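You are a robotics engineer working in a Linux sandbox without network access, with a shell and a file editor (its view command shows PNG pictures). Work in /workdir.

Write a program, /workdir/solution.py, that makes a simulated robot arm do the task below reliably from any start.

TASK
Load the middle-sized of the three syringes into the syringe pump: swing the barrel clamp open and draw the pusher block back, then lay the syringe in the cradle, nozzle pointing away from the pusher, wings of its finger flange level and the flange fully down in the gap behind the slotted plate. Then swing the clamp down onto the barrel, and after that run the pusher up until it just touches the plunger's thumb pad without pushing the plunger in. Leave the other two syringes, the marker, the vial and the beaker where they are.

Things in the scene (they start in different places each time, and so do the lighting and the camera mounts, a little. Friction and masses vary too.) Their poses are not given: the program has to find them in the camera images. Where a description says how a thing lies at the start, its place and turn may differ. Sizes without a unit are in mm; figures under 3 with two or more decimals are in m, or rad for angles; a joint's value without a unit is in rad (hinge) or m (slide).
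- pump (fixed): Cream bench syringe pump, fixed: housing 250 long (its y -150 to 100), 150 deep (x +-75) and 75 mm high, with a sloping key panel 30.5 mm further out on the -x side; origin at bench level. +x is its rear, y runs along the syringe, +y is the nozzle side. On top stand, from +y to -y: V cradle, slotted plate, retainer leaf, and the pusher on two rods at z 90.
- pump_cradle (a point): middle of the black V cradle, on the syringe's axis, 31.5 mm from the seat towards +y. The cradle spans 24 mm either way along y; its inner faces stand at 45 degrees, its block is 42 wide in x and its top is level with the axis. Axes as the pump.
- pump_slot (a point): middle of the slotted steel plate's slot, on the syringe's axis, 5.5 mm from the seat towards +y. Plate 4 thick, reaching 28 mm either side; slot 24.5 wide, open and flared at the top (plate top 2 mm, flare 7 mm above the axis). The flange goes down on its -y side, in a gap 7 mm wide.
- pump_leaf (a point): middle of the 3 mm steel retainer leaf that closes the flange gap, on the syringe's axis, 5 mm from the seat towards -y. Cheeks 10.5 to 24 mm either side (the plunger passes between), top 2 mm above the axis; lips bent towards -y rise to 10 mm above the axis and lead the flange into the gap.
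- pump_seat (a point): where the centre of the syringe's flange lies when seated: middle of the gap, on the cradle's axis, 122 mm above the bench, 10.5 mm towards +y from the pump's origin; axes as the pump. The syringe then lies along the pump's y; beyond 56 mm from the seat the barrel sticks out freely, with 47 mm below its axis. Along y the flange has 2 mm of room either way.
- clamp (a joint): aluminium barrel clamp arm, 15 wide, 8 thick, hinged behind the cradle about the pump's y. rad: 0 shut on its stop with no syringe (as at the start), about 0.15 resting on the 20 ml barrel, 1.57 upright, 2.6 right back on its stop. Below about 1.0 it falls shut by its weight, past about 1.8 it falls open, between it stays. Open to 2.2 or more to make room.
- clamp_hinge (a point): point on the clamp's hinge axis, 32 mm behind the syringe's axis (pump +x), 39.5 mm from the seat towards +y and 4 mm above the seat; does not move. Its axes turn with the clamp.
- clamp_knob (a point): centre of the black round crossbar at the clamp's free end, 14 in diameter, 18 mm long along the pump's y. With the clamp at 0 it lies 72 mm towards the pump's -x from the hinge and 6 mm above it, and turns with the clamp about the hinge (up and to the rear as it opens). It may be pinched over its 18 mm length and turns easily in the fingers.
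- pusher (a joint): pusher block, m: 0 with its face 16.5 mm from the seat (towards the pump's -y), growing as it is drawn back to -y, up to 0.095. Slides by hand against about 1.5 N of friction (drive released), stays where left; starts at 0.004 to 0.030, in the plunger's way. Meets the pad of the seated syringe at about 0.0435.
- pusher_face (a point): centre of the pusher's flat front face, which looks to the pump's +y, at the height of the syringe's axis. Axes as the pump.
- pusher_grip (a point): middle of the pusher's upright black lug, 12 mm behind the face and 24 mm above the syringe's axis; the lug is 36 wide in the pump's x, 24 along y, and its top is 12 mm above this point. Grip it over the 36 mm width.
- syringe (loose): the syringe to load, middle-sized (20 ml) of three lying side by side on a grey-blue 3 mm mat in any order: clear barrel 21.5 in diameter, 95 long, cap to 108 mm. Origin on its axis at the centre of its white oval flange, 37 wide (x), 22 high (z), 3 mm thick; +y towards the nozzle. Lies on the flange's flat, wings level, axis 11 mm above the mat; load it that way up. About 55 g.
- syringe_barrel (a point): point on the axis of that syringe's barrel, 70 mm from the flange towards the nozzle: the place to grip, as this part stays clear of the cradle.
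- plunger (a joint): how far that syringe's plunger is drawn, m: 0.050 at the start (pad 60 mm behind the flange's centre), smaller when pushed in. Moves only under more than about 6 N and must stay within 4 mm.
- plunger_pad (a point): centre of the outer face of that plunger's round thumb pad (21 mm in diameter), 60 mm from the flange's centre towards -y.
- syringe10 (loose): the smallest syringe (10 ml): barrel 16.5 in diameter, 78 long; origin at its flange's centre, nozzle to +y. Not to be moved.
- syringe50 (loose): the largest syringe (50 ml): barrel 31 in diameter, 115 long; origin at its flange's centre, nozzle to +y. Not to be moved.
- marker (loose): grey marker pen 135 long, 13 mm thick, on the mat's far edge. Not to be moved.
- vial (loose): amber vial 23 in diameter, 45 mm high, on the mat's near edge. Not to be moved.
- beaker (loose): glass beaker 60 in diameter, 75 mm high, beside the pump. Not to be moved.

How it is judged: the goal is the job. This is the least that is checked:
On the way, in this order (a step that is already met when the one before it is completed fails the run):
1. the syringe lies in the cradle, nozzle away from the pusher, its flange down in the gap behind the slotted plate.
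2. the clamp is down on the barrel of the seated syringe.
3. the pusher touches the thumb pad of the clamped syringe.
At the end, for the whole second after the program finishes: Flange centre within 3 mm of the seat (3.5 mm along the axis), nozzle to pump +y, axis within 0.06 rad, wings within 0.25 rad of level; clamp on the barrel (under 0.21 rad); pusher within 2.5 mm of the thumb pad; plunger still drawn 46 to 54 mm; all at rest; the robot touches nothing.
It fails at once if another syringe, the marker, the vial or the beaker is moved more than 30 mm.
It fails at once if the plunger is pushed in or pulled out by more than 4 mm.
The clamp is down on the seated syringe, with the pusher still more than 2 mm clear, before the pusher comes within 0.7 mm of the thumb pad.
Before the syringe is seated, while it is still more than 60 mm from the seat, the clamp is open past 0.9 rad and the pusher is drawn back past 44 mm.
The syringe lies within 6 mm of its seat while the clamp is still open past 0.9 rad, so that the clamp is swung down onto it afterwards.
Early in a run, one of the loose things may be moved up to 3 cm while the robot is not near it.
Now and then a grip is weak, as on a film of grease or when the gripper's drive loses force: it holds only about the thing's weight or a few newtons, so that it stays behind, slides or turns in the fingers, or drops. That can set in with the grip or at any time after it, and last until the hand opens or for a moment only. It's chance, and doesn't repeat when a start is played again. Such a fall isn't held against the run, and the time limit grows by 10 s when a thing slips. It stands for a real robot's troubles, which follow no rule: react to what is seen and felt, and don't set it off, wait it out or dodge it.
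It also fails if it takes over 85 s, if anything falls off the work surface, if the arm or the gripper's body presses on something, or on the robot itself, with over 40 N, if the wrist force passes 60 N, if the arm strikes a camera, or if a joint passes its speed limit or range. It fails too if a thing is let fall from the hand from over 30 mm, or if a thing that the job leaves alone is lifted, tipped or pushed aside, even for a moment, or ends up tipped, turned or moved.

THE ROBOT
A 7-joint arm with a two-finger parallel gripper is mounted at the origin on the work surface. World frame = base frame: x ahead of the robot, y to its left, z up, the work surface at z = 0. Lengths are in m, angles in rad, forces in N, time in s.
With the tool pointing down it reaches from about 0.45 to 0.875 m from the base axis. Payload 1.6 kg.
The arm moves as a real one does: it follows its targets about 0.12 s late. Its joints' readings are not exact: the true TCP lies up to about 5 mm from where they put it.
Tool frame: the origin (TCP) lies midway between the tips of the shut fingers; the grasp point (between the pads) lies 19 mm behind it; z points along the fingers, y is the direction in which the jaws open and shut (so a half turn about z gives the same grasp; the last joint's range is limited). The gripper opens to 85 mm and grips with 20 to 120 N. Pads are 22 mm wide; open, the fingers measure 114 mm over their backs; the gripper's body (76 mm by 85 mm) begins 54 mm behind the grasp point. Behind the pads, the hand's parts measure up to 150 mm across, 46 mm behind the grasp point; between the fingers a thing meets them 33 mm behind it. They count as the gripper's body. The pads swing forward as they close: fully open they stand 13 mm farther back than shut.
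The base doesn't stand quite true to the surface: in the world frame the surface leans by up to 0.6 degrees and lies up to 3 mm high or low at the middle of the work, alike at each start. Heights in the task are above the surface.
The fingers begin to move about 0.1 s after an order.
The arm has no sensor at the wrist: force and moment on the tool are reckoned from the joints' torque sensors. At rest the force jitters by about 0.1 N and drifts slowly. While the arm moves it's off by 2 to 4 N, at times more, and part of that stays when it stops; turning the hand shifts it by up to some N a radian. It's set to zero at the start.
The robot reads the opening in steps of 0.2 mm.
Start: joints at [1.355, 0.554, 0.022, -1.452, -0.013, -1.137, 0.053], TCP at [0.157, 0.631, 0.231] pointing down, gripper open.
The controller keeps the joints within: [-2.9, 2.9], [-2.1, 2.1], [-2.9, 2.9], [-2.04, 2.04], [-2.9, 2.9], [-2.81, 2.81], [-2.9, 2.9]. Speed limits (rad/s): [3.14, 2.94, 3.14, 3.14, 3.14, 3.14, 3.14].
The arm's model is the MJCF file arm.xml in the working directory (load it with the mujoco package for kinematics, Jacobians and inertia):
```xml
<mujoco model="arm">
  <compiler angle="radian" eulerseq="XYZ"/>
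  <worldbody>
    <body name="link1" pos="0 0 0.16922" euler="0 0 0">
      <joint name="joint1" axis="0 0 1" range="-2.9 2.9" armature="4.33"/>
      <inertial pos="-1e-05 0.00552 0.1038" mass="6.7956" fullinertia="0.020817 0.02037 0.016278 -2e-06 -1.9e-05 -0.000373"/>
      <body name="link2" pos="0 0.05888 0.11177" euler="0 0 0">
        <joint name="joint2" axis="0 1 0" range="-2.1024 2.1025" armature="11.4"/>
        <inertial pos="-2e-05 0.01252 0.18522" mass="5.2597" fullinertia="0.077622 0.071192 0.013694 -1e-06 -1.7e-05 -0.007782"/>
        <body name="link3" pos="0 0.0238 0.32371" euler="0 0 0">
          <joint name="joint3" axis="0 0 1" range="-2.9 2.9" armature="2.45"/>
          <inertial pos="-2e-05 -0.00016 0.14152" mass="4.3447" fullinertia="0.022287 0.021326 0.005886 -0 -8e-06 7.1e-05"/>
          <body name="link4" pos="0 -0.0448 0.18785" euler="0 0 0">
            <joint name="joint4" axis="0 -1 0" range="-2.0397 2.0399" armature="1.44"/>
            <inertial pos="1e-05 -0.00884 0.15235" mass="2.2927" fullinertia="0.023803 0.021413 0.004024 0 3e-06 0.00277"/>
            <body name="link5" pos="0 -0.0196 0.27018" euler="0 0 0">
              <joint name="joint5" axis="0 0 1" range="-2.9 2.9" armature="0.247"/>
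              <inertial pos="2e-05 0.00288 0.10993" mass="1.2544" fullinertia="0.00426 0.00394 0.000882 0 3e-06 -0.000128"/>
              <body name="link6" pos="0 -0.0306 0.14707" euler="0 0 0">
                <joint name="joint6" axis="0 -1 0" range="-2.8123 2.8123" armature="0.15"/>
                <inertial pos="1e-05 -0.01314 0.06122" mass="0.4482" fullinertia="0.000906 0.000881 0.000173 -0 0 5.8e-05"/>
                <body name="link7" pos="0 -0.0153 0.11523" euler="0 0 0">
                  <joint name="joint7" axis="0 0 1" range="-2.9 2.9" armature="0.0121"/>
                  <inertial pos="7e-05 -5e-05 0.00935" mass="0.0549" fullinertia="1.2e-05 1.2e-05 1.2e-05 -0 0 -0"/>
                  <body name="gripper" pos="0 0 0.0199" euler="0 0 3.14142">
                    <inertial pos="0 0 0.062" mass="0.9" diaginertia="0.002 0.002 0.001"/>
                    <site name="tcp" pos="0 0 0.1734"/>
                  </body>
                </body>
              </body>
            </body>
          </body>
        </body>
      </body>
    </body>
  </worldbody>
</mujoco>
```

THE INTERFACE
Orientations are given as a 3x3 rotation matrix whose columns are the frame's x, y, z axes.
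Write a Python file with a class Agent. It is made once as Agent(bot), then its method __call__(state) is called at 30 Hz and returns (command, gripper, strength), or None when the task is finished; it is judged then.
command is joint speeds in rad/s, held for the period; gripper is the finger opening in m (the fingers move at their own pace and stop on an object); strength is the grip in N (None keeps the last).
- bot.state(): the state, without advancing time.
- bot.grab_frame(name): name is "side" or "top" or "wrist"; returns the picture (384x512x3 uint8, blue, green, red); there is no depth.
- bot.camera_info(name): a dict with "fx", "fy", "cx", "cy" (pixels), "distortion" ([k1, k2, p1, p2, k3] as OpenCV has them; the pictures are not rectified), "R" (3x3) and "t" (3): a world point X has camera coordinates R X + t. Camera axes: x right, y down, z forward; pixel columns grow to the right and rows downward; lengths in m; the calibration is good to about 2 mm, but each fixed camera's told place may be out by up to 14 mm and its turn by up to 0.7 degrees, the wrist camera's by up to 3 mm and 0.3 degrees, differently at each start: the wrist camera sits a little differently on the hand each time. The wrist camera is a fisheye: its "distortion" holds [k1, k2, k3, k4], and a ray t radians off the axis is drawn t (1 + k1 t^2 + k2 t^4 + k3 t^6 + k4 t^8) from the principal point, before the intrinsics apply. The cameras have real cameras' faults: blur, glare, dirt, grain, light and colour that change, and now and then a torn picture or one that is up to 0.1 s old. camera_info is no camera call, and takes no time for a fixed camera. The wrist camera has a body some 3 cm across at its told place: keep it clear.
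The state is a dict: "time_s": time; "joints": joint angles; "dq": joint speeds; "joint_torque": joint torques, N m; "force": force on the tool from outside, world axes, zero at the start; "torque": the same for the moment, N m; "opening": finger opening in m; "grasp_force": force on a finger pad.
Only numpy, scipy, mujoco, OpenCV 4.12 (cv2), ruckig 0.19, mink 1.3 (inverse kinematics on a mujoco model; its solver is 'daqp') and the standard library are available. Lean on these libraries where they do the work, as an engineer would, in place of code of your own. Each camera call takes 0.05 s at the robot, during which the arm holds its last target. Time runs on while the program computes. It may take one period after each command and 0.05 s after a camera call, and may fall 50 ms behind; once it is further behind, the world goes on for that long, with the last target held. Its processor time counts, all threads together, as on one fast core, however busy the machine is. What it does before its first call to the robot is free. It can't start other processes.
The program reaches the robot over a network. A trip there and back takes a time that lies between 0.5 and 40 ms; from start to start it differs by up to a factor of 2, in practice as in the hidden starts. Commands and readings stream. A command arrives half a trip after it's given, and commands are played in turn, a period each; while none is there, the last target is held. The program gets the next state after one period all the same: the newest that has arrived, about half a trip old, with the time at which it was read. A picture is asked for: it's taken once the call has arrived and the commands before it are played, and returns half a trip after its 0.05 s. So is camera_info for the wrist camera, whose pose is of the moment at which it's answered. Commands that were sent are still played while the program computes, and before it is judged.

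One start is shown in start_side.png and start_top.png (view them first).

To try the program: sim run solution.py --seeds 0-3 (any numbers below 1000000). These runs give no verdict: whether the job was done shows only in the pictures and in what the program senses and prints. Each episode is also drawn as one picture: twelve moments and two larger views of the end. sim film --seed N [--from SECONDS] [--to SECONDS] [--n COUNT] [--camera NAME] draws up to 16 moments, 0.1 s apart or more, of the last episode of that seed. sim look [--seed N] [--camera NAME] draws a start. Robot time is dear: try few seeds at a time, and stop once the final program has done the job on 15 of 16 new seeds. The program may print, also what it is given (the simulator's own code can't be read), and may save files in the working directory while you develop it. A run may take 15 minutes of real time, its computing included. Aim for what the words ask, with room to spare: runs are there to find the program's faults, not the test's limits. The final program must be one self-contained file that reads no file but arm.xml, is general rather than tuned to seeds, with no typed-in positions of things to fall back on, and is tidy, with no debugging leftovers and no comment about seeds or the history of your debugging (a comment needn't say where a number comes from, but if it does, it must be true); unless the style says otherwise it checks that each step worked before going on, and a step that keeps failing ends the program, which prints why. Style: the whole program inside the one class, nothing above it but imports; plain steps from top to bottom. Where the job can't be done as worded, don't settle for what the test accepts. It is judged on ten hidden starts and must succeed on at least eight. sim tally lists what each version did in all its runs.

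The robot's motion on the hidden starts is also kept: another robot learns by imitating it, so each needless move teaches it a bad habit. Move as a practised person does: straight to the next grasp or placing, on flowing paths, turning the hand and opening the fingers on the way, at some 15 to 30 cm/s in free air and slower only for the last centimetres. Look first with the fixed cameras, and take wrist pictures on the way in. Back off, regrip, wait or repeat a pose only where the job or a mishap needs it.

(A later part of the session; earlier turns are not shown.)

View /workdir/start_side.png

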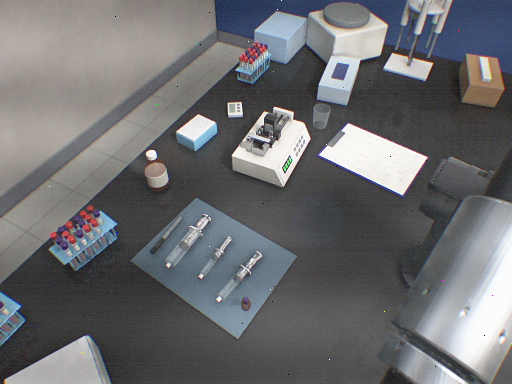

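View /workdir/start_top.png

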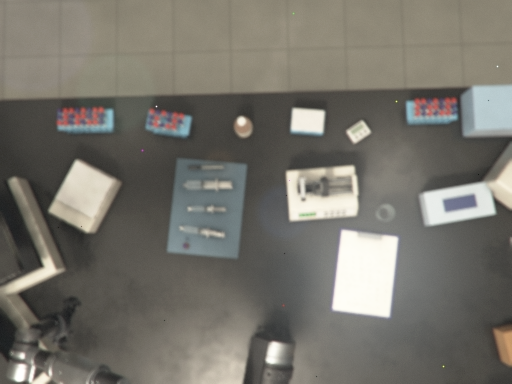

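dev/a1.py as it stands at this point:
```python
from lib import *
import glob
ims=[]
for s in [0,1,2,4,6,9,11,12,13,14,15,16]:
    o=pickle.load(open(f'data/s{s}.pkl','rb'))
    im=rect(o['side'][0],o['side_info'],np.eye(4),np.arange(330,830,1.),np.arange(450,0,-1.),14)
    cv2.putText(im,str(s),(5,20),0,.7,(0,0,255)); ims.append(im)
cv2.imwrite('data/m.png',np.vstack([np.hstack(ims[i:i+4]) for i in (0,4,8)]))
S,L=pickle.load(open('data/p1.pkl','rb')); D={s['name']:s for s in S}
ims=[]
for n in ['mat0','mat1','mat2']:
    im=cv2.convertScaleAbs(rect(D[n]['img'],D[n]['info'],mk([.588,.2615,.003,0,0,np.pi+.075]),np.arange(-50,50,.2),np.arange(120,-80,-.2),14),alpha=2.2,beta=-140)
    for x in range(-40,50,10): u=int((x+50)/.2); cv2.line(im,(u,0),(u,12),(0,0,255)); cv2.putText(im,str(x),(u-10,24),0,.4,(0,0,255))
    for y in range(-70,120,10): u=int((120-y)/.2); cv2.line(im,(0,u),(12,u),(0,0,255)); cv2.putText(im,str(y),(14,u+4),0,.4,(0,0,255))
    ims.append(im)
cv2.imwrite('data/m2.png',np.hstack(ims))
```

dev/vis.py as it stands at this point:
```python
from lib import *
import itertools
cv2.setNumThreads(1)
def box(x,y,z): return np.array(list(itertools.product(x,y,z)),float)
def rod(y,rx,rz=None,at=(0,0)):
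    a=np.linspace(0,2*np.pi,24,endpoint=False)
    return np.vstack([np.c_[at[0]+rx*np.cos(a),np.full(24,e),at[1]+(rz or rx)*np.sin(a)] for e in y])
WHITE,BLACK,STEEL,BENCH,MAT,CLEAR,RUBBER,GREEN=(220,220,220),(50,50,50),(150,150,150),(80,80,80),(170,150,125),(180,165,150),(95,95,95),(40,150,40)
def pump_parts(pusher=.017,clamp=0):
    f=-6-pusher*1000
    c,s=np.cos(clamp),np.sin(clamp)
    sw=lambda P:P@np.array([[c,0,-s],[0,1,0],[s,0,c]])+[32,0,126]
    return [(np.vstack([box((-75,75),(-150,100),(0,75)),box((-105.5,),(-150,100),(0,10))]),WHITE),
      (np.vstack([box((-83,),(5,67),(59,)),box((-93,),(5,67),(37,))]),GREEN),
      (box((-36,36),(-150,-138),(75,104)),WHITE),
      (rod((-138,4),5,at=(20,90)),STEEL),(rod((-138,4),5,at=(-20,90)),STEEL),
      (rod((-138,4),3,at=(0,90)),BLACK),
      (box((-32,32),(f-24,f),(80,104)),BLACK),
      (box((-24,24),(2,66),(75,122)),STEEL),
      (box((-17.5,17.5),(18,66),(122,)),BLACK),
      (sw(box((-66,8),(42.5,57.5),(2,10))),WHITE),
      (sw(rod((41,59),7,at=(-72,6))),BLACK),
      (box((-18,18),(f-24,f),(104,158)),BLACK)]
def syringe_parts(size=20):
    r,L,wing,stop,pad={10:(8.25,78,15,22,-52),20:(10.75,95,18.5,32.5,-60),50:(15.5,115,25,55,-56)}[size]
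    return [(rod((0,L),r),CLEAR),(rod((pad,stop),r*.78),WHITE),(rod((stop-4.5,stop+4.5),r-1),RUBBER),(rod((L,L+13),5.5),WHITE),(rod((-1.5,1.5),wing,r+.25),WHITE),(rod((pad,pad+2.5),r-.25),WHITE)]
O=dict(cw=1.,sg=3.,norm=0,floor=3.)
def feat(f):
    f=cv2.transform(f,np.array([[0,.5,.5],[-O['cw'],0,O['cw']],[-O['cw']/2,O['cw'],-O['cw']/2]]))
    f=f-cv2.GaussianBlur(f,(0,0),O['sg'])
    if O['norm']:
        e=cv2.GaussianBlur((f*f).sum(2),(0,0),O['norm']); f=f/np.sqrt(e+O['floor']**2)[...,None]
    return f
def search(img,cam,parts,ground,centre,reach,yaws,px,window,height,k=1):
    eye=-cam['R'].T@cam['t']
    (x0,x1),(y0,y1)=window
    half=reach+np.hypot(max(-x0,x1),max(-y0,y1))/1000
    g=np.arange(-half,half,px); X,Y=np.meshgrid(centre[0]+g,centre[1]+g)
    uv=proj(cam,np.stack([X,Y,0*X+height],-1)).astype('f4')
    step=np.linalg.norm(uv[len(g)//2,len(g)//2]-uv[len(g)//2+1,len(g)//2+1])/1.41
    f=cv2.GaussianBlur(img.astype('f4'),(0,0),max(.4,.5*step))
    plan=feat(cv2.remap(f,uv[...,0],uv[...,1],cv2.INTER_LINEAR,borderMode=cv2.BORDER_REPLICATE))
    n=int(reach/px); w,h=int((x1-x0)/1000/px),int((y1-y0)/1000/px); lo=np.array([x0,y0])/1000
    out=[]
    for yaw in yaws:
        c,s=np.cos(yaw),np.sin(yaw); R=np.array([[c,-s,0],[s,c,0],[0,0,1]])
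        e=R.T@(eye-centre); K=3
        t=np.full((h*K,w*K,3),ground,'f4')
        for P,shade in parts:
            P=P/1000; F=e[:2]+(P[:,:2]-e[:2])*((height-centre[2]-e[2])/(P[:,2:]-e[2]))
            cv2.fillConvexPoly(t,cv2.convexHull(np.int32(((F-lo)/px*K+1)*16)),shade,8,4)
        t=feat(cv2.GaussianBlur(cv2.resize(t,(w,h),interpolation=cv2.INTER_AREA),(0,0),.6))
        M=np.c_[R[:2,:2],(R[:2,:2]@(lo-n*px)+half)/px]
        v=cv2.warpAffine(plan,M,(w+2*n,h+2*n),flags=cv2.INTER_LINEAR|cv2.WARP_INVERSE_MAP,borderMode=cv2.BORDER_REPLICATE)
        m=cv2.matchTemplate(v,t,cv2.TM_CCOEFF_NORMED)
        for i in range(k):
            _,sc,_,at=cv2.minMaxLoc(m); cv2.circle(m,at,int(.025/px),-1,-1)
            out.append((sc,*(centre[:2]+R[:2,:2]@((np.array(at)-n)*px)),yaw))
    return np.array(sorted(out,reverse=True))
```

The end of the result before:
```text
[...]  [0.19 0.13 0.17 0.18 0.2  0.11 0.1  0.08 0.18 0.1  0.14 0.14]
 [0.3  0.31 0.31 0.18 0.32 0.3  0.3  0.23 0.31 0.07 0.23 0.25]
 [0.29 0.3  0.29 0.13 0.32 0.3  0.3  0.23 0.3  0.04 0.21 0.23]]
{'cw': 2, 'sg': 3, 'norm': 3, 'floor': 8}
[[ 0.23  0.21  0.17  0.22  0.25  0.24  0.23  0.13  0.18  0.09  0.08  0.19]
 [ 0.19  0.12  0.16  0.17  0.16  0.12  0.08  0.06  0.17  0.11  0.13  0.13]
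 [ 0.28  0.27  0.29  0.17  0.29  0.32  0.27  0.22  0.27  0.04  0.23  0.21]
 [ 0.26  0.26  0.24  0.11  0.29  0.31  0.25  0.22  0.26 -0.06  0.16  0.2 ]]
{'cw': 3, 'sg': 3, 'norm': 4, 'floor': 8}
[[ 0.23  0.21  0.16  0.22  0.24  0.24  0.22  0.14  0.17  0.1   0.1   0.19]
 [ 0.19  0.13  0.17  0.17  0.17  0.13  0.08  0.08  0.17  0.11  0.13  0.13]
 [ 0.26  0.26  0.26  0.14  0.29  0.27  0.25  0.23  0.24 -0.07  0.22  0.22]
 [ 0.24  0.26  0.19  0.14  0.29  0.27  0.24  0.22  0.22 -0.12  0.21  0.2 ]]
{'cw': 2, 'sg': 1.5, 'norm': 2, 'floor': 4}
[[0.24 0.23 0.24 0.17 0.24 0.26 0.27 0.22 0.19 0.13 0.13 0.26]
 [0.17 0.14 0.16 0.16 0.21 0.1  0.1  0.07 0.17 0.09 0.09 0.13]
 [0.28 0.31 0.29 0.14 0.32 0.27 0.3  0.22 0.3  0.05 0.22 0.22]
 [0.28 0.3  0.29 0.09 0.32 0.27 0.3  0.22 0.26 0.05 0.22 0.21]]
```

```bash
cd /workdir; cat >> dev/vis.py <<'E'
O.update(cw=2,sg=2,norm=3,floor=5)
def samples(cam,parts,ground,gap=3.):
    """parts in world m"""
    label=np.zeros((384,512),np.uint8); rows=[]; first=0
    for k,(P,shade) in enumerate(parts):
        Q=P@cam['R'].T+cam['t']; flat=(Q[:,:2]/Q[:,2:]).astype('f4')
        hull=cv2.convexHull(flat,returnPoints=False).ravel(); nxt=np.roll(hull,-1)
        side=np.linalg.norm(flat[nxt]-flat[hull],axis=1)*cam['fx']
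        cnt=np.ceil(side/gap).astype(int); e=np.repeat(np.arange(len(hull)),cnt)
        t=(np.arange(len(e))-np.repeat(np.cumsum(cnt)-cnt,cnt)+.5)/cnt[e]
        i,j=hull[e],nxt[e]
        X=P[i]+(P[j]-P[i])*t[:,None]; uv=proj(cam,X); d=proj(cam,X+1e-3*(P[j]-P[i]))-uv
        n=np.c_[d[:,1],-d[:,0]]/np.linalg.norm(d,axis=1)[:,None]
        cv2.fillPoly(label,[np.int32(uv*8)],k+1,8,3)
        rows.append(np.c_[i+first,j+first,t,uv,n,side[e]/cnt[e]/gap,np.full(len(e),k+1)]); first+=len(P)
    r=np.vstack(rows); r=r[(r[:,3]>8)&(r[:,3]<503)&(r[:,4]>8)&(r[:,4]<375)]
    lum=np.array([ground[2]]+[s[2] for _,s in parts],float); own=r[:,8].astype(int)
    at=lambda d:label[np.int32(r[:,4]+d*r[:,6]+.5),np.int32(r[:,3]+d*r[:,5]+.5)]
    diff=lum[at(2.5)]-lum[own]
    ok=(at(-1)<=own)&(at(2.5)<own)&(abs(diff)>22)
    return np.c_[r,np.sign(diff)][ok]
def measure(grey,uv,n,sign,reach):
    d=np.arange(-reach-1.5,reach+1.51,.5); g=(uv[:,None]+d[None,:,None]*n[:,None]).astype('f4')
    p=cv2.remap(grey,g[...,0],g[...,1],cv2.INTER_LINEAR,borderMode=cv2.BORDER_REPLICATE)
    s=(p[:,2:]-p[:,:-2]); s=np.where(sign[:,None]==0,abs(s),s*sign[:,None]); d=d[1:-1]
    k=np.argmax((s*np.exp(-.5*(d/reach)**2))[:,2:-2],1)+2; a=np.arange(len(k))
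    w=np.maximum(s[a[:,None],k[:,None]+np.arange(-2,3)]-.3*s[a,k][:,None],0)+1e-6
    off=d[k]+.5*(w@np.arange(-2,3))/w.sum(1)
    st=np.maximum(s[a,k],0); return off,st**2/(st**2+5**2)
def fit(img,cam,model,x0,sig,ground,rows=(0,245),unsigned=False,start=None,reaches=(8,6,4,3,2,2),dbg=None):
    grey=cv2.GaussianBlur(img[...,1:].astype('f4').mean(2),(0,0),.7)
    x=np.array(x0 if start is None else start,float); x0=np.array(x0,float); sig=np.array(sig); b=0
    V=lambda x:np.vstack([p for p,_ in model(x)])
    V0=V(x); dV=np.array([(V(x+.01*s*e)-V0)*100 for s,e in zip(sig,np.eye(len(x)))])
    for reach in reaches:
        parts=model(x); r=samples(cam,parts,ground); r=r[(r[:,4]>rows[0])&(r[:,4]<rows[1])]
        i,j,t,uv,n=r[:,0].astype(int),r[:,1].astype(int),r[:,2:3],r[:,3:5],r[:,5:7]
        off,w=measure(grey,uv,n,r[:,9]*(not unsigned),reach)
        Vx=np.vstack([p for p,_ in parts]); X=Vx[i]*(1-t)+Vx[j]*t
        J=np.c_[((proj(cam,X+.01*(dV[:,i]*(1-t)+dV[:,j]*t))-uv)*n).sum(2).T*100,-.5*r[:,9]*(not unsigned)]
        z=np.r_[(x-x0)/sig,0]; dz=np.zeros(len(z))
        for k in range(4):
            res=off-J@dz; W=w*r[:,7]/(1+(res/(reach*.3))**2)/1.5**2
            H=J.T@(J*W[:,None])+np.eye(len(z)); dz=np.linalg.solve(H,J.T@(W*off)-z)
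        x=x+dz[:-1]*sig
    res=off-J@dz
    if dbg is not None: dbg.update(r=r,res=res,w=w,b=dz[-1]*.5,X=X,off=off,sd=np.sqrt(np.diag(np.linalg.inv(H)))[:-1]*sig)
    return x,np.average((abs(res)<1.2)*w,weights=r[:,7])
def draw(img,dbg,k=3,gain=1.35):
    im=cv2.resize(cv2.convertScaleAbs(img,alpha=gain),None,fx=k,fy=k,interpolation=cv2.INTER_CUBIC)
    for r,res,w in zip(dbg['r'],dbg['res'],dbg['w']):
        p=(r[3:5]+.5)*k-.5; cv2.circle(im,tuple(np.int32(p*8)),10,(0,200,0) if abs(res)<1.2 and w>.3 else (0,0,255) if w>.3 else (255,100,0),-1,16,3)
    return im
def place(parts,p):
    T=mk(p); return [(P/1000@T[:3,:3].T+T[:3,3],s) for P,s in parts]
E
sed -i 's/(150,150,150),(80,80,80)/(200,200,200),(80,80,80)/' dev/vis.py
cat > dev/t3.py <<'E'
from vis import *
import time
S,L=pickle.load(open('data/p1.pkl','rb')); ims=[]
for s in S:
    if not s['name'].startswith('pump'): continue
    d={}; t=time.process_time()
    x,q=fit(s['img'],s['info'],lambda x:place(pump_parts(x[6]),x),[.581,-.155,.002,0,0,-.18,.017],[.01,.01,.004,.006,.006,.03,.01],BENCH,dbg=d)
    print(s['name'],x*1000,round(q,2),round(d['b'],2),d['sd']*1000,round(time.process_time()-t,3))
    if s['name'] in('pump1','pump4','pump6','pump10'): ims.append(draw(s['img'],d)[:780,330:1400])
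cv2.imwrite('data/m.png',np.vstack([np.hstack(ims[:2]),np.hstack(ims[2:])]))
E
python dev/t3.py
```

View /workdir/data/m.png

```text
pump0 [ 580.34  -156.568   -0.049   -2.568   11.804 -180.941   20.174] 0.84 0.17 [0.17  0.32  0.626 2.853 2.003 1.686 0.448] 0.043
pump1 [ 580.247 -156.633    0.475   -2.845   14.698 -180.487   20.974] 0.8 0.08 [0.137 0.261 0.429 2.291 1.7   1.624 0.449] 0.034
pump2 [ 580.042 -154.758    1.525    2.226   16.258 -179.184   23.094] 0.81 -0.35 [0.147 0.322 0.461 3.159 1.906 1.296 0.403] 0.027
pump3 [ 579.904 -153.944    0.958    4.238    9.178 -181.444   19.709] 0.86 0.11 [0.223 0.282 0.546 2.578 2.261 1.508 0.469] 0.026
pump4 [ 579.494 -154.297    1.062    2.172   11.456 -181.241   19.261] 0.79 0.09 [0.196 0.23  0.378 2.058 1.991 1.198 0.389] 0.028
pump5 [ 579.48  -154.626    0.978    1.972   10.402 -181.083   19.364] 0.75 0.14 [0.203 0.232 0.337 2.037 2.286 1.084 0.369] 0.029
pump6 [ 578.889 -154.491    1.13     2.436   14.747 -181.484   19.512] 0.69 -0.12 [0.17  0.205 0.326 2.388 1.898 1.125 0.352] 0.029
pump7 [ 578.904 -154.338    0.104   -0.397   11.868 -180.419   19.7  ] 0.73 -0.09 [0.168 0.16  0.307 1.738 1.676 1.156 0.284] 0.029
pump8 [ 579.086 -154.799    1.199    0.198    0.169 -179.374   21.677] 0.78 -0.35 [0.558 0.35  1.009 5.621 4.925 2.594 0.716] 0.026
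pump9 [ 581.395 -154.958    1.076   -7.426    7.332 -182.285   21.455] 0.76 0.13 [0.155 0.353 0.484 3.099 1.849 1.983 0.381] 0.027
pump10 [ 581.065 -155.159    1.521   -7.89     8.627 -182.855   21.809] 0.71 0.11 [0.142 0.32  0.356 2.792 1.668 1.86  0.357] 0.028
pump11 [ 579.628 -160.452    2.576   -1.876   13.248 -182.939   11.711] 0.73 -0.42 [0.185 0.483 0.494 3.407 1.85  1.568 0.403] 0.026
pump12 [ 581.819 -154.578    1.04    -4.051    7.975 -182.444   17.   ] 0.93 0.11 [ 0.202  0.342  0.448  3.034  1.8    2.586 10.   ] 0.026
```

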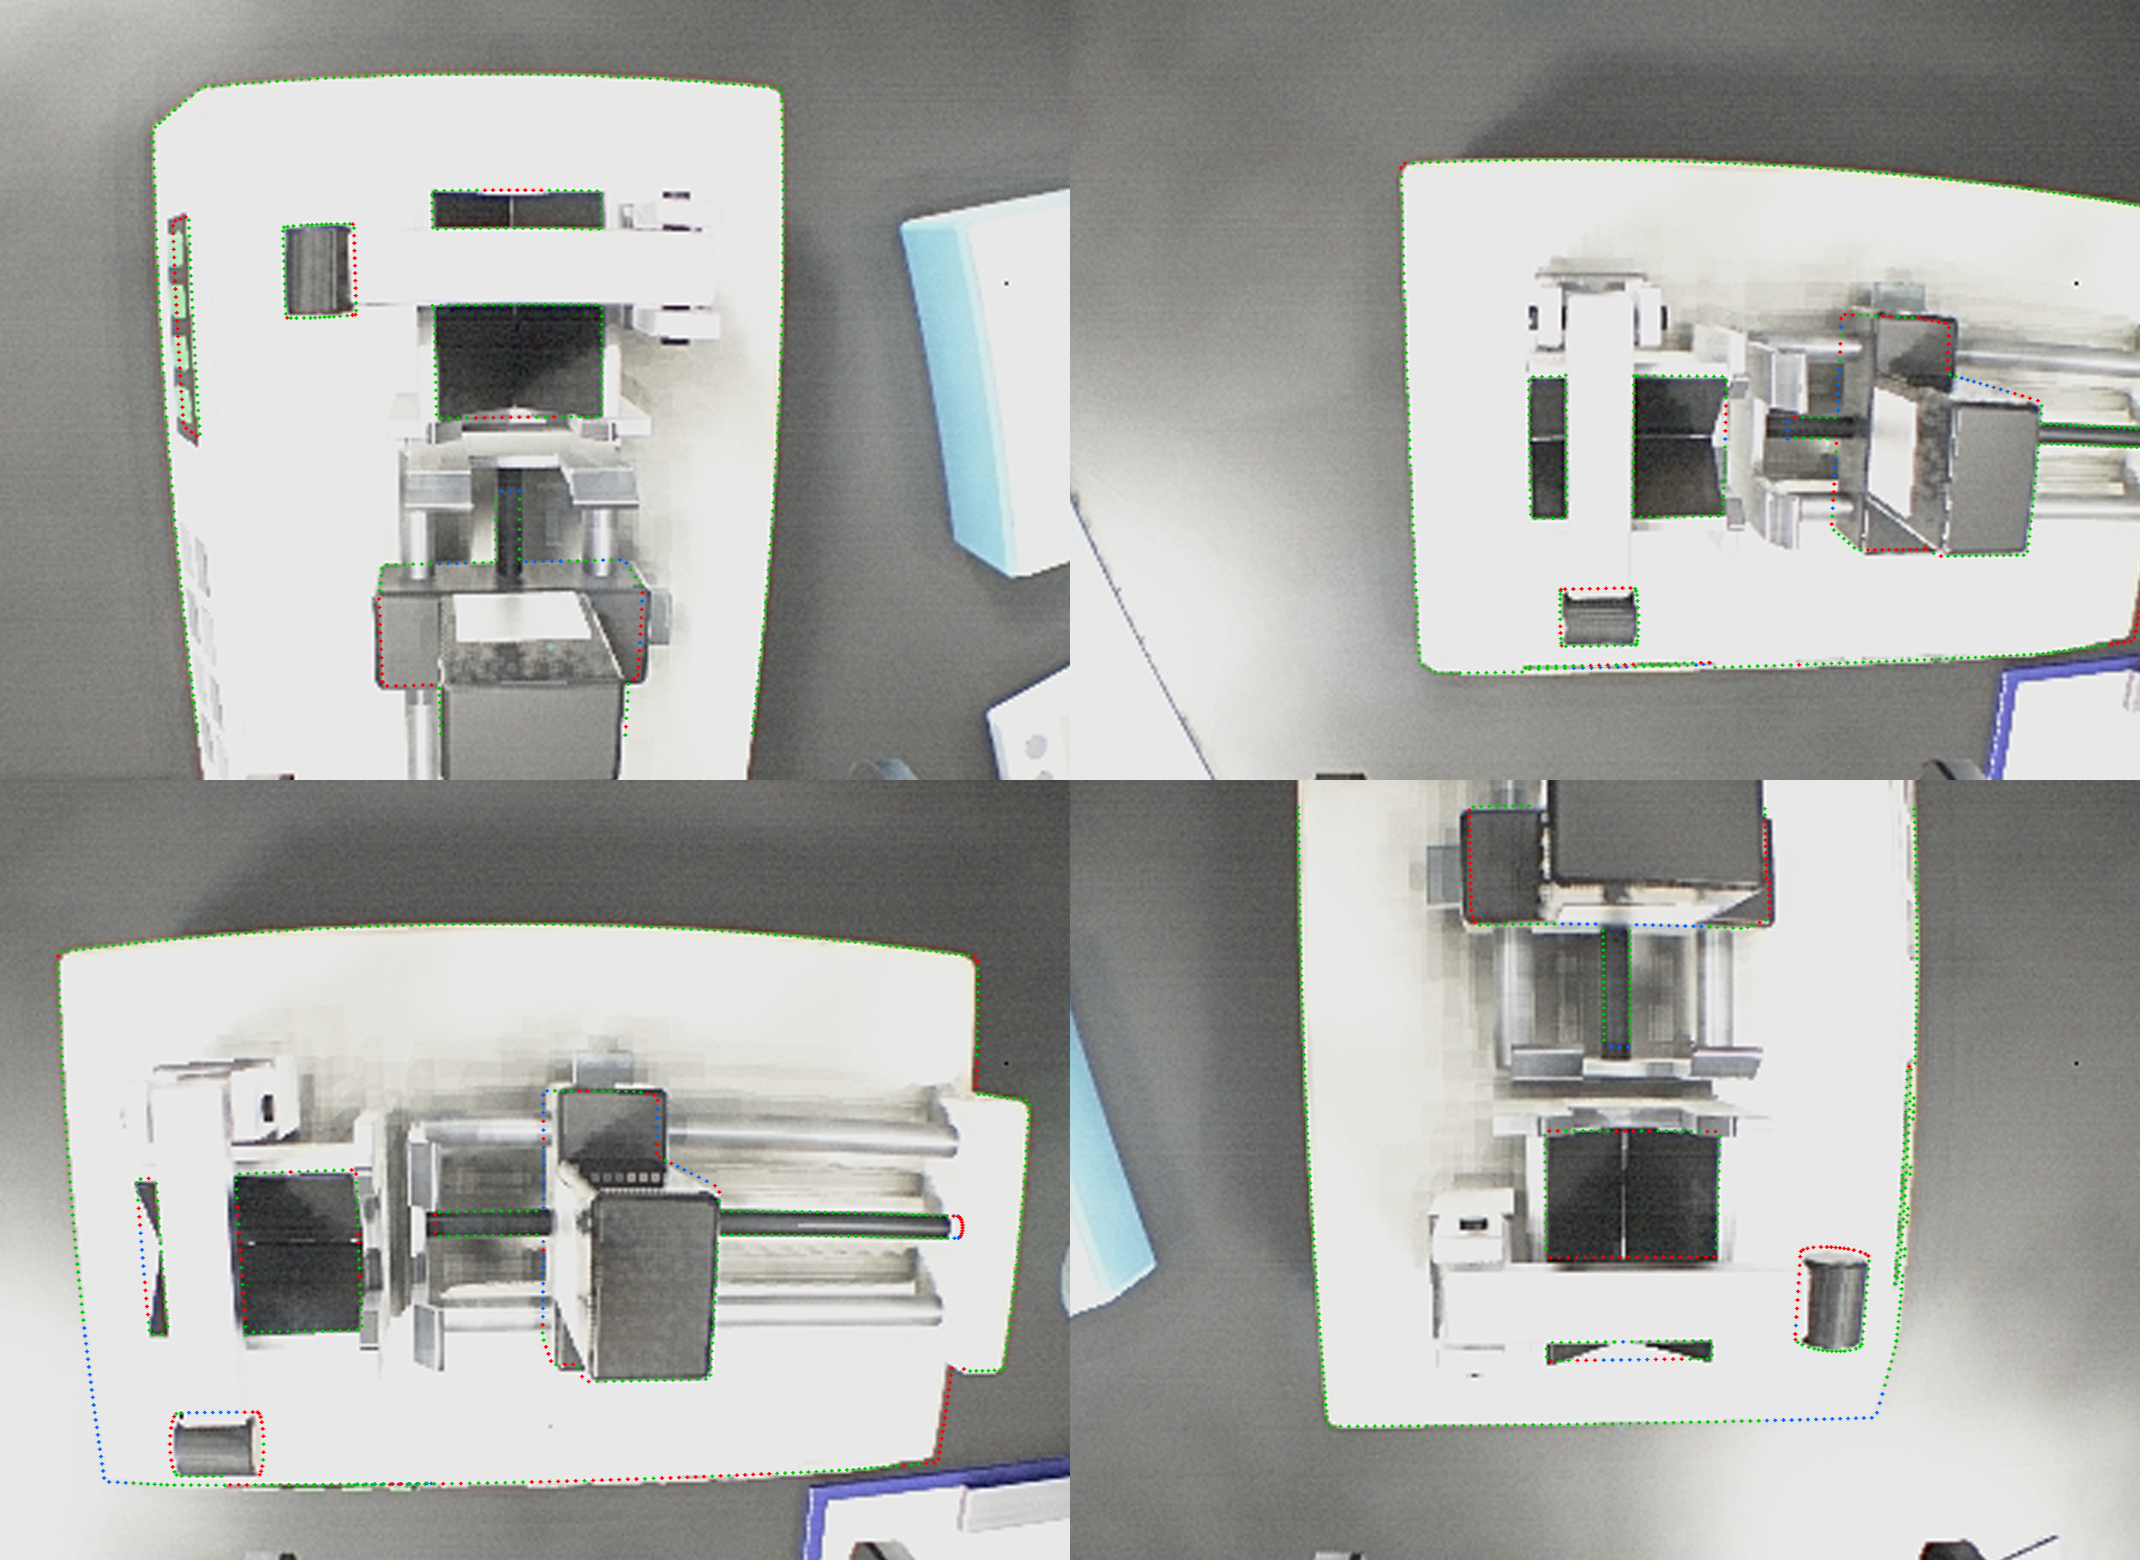

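```bash
cd /workdir; cat > dev/ba.py <<'E'
from vis import *
import mujoco
m=mujoco.MjModel.from_xml_path('arm.xml'); d_=mujoco.MjData(m)
def fk(q):
    d_.qpos[:]=q; mujoco.mj_kinematics(m,d_); T=np.eye(4); T[:3,:3]=d_.site_xmat[0].reshape(3,3); T[:3,3]=d_.site_xpos[0]; return T
DULL=(90,90,90)
G0=dict(ch=0.,pz=10.,ex=36.,ey=-150.,ez=104.,sr=3.,bx=32.,bz=104.,bf=0.,bb=24.,vx=17.5,vz=104.,vy=66.,v0=18.,vt=122.,aw=7.5,a0=2.,a1=10.,kr=7.,kl=9.,lx=18.,lb=24.,lf=0.,q=20.,d0=5.,d1=67.)
def pp(g,clamp=0):
    f=-6-g['q']; c,s=np.cos(clamp),np.sin(clamp); ch=g['ch']
    sw=lambda P:P@np.array([[c,0,-s],[0,1,0],[s,0,c]])+[32,0,126]
    return [(np.vstack([box((-75+ch,75-ch),(-150+ch,100-ch),(0,75)),box((-105.5,),(-150+ch,100-ch),(0,g['pz']))]),WHITE),
      (box((-g['ex'],g['ex']),(g['ey'],-138),(75,g['ez'])),WHITE),
      (rod((-134,4),g['sr'],at=(0,90)),BLACK),
      (box((-33,33),(f-24,f),(80,g['bz'])),DULL),
      (box((-g['bx'],g['bx']),(f-g['bb'],f+g['bf']),(g['bz'],)),BLACK),
      (box((-24,24),(2,66),(100,122)),STEEL),
      (np.vstack([box((-g['vx'],),(g['v0'],g['vy']),(g['vt'],)),box((0,),(g['v0'],g['vy']),(g['vz'],))]),BLACK),
      (np.vstack([box((g['vx'],),(g['v0'],g['vy']),(g['vt'],)),box((0,),(g['v0'],g['vy']),(g['vz'],))]),BLACK),
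      (box((-28,28),(14,18),(105,124)),DULL),
      (sw(rod((50-g['kl'],50+g['kl']),g['kr'],at=(-72,6))),BLACK),
      (sw(box((-66,8),(50-g['aw'],50+g['aw']),(g['a0'],g['a1']))),WHITE),
      (box((-18,18),(f-24,f),(g['bz'],158)),DULL),
      (box((-g['lx'],g['lx']),(f-g['lb'],f+g['lf']),(158,)),BLACK)]
def bundle(views,model,x0,sig,ground,nit=(5,4,3,3,2,2,2,2),rows=245,unsigned=False):
    x=x0.copy(); nb=len(views)
    greys=[cv2.GaussianBlur(v['img'][...,1:].astype('f4').mean(2),(0,0),.7) for v in views]
    for reach in nit:
        Js=[];offs=[];ws=[];dbg=[]
        for k,v in enumerate(views):
            cam,parts=model(x,k); r=samples(cam,parts,ground)
            r=r[(r[:,4]<rows)&np.array([parts[int(i)-1][1]!=DULL for i in r[:,8]])]
            i,j,t,uv,n=r[:,0].astype(int),r[:,1].astype(int),r[:,2:3],r[:,3:5],r[:,5:7]
            off,w=measure(greys[k],uv,n,r[:,9]*(not unsigned),reach)
            J=np.zeros((len(r),len(x)+1))
            for a in range(len(x)):
                y=x.copy(); y[a]+=.01*sig[a]; c2,p2=model(y,k); V=np.vstack([p for p,_ in p2])
                J[:,a]=((proj(c2,V[i]*(1-t)+V[j]*t)-uv)*n).sum(1)*100
            J[:,-1]=-.3*r[:,9]*(not unsigned)
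            Js.append(J); offs.append(off); ws.append(w*r[:,7]); dbg.append(dict(r=r,res=off,w=w))
        J=np.vstack(Js); off=np.concatenate(offs); w=np.concatenate(ws); z=np.r_[(x-x0)/sig,0]; dz=0*z
        for k in range(5):
            W=w/(1+((off-J@dz)/(reach*.3))**2); H=J.T@(J*W[:,None])+np.eye(len(z)); dz=np.linalg.solve(H,J.T@(W*off)-z)
        x+=dz[:-1]*sig
    print('bloom',dz[-1]*.3)
    return x,np.sqrt(np.diag(np.linalg.inv(H)))[:-1]*sig,dbg
def camera(v,mount,jit=np.zeros(3)):
    T=fk(v['st']['joints']); C=np.eye(4); C[:3,:3]=v['info']['R'].T; C[:3,3]=-v['info']['R'].T@v['info']['t']
    M=np.linalg.inv(T)@C; M[:3,3]+=mount[:3]; M[:3,:3]=Rot.from_rotvec(mount[3:]).as_matrix()@M[:3,:3]
    C=T@M; C[:3,3]+=jit
    return dict(v['info'],R=C[:3,:3].T,t=-C[:3,:3].T@C[:3,3])
if __name__=='__main__':
    S,L=pickle.load(open('data/p1.pkl','rb')); views=[s for s in S if s['name'].startswith('pump')]
    K=list(G0); n=len(views)
    x0=np.r_[.580,-.155,.001,0,.01,-.181,np.zeros(6),list(G0.values()),np.zeros(3*n)]
    sig=np.r_[.01,.01,.01,.01,.01,.02,.002,.002,.0001,.004,.004,.004,np.full(len(K),2.),np.full(3*n,.0005)]
    def model(x,k): return camera(views[k],x[6:12],x[12+len(K)+3*k:][:3]),place(pp(dict(zip(K,x[12:]))),x[:6])
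    x,sd,dbg=bundle(views,model,x0,sig,BENCH)
    print(x[:6]*1000,x[6:12]*1000,sd[6:12]*1000); print({k:(round(float(a),2),round(float(b),2)) for k,a,b in zip(K,x[12:],sd[12:])}); print(x[12+len(K):].reshape(-1,3)*1000)
    ims=[draw(s['img'],d)[:780,330:1400] for s,d in zip(views,dbg) if s['name'] in('pump1','pump5','pump6','pump10')]
    cv2.imwrite('data/m.png',np.vstack([np.hstack(ims[:2]),np.hstack(ims[2:])]))
E
python dev/ba.py
```

View /workdir/data/m.png

```text
bloom -0.19028107809292125
[ 581.707 -155.142   -0.552   -3.795    1.954 -185.459] [ 1.397 -1.064 -0.    -4.685  0.614  3.45 ] [0.204 0.201 0.1   0.397 0.451 2.223]
{'ch': (-0.06, 0.11), 'pz': (17.36, 0.35), 'ex': (36.4, 0.13), 'ey': (-149.59, 0.42), 'ez': (106.77, 0.53), 'sr': (3.13, 0.08), 'bx': (33.67, 0.1), 'bz': (104.89, 0.26), 'bf': (-0.03, 0.9), 'bb': (25.32, 0.9), 'vx': (17.32, 0.08), 'vz': (108.11, 0.96), 'vy': (65.61, 0.11), 'v0': (18.0, 2.0), 'vt': (124.3, 0.31), 'aw': (7.66, 0.07), 'a0': (10.9, 0.63), 'a1': (10.92, 0.32), 'kr': (7.04, 0.12), 'kl': (8.29, 0.1), 'lx': (17.58, 0.08), 'lb': (23.41, 0.9), 'lf': (0.05, 0.9), 'q': (20.71, 0.9), 'd0': (5.0, 2.0), 'd1': (67.0, 2.0)}
[[-0.432 -0.008  0.235]
 [-0.294 -0.044  0.324]
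 [-0.319 -0.205  0.695]
 [-0.353  0.027 -0.246]
 [-0.094 -0.153 -0.325]
 [-0.075  0.003 -0.537]
 [ 0.188 -0.147 -0.102]
 [ 0.126 -0.215  0.534]
 [ 1.534 -0.226 -0.481]
 [-0.073  0.171  0.305]
 [-0.009  0.26  -0.158]
 [ 0.137 -0.097 -0.059]
 [-0.341  0.634 -0.181]]
```

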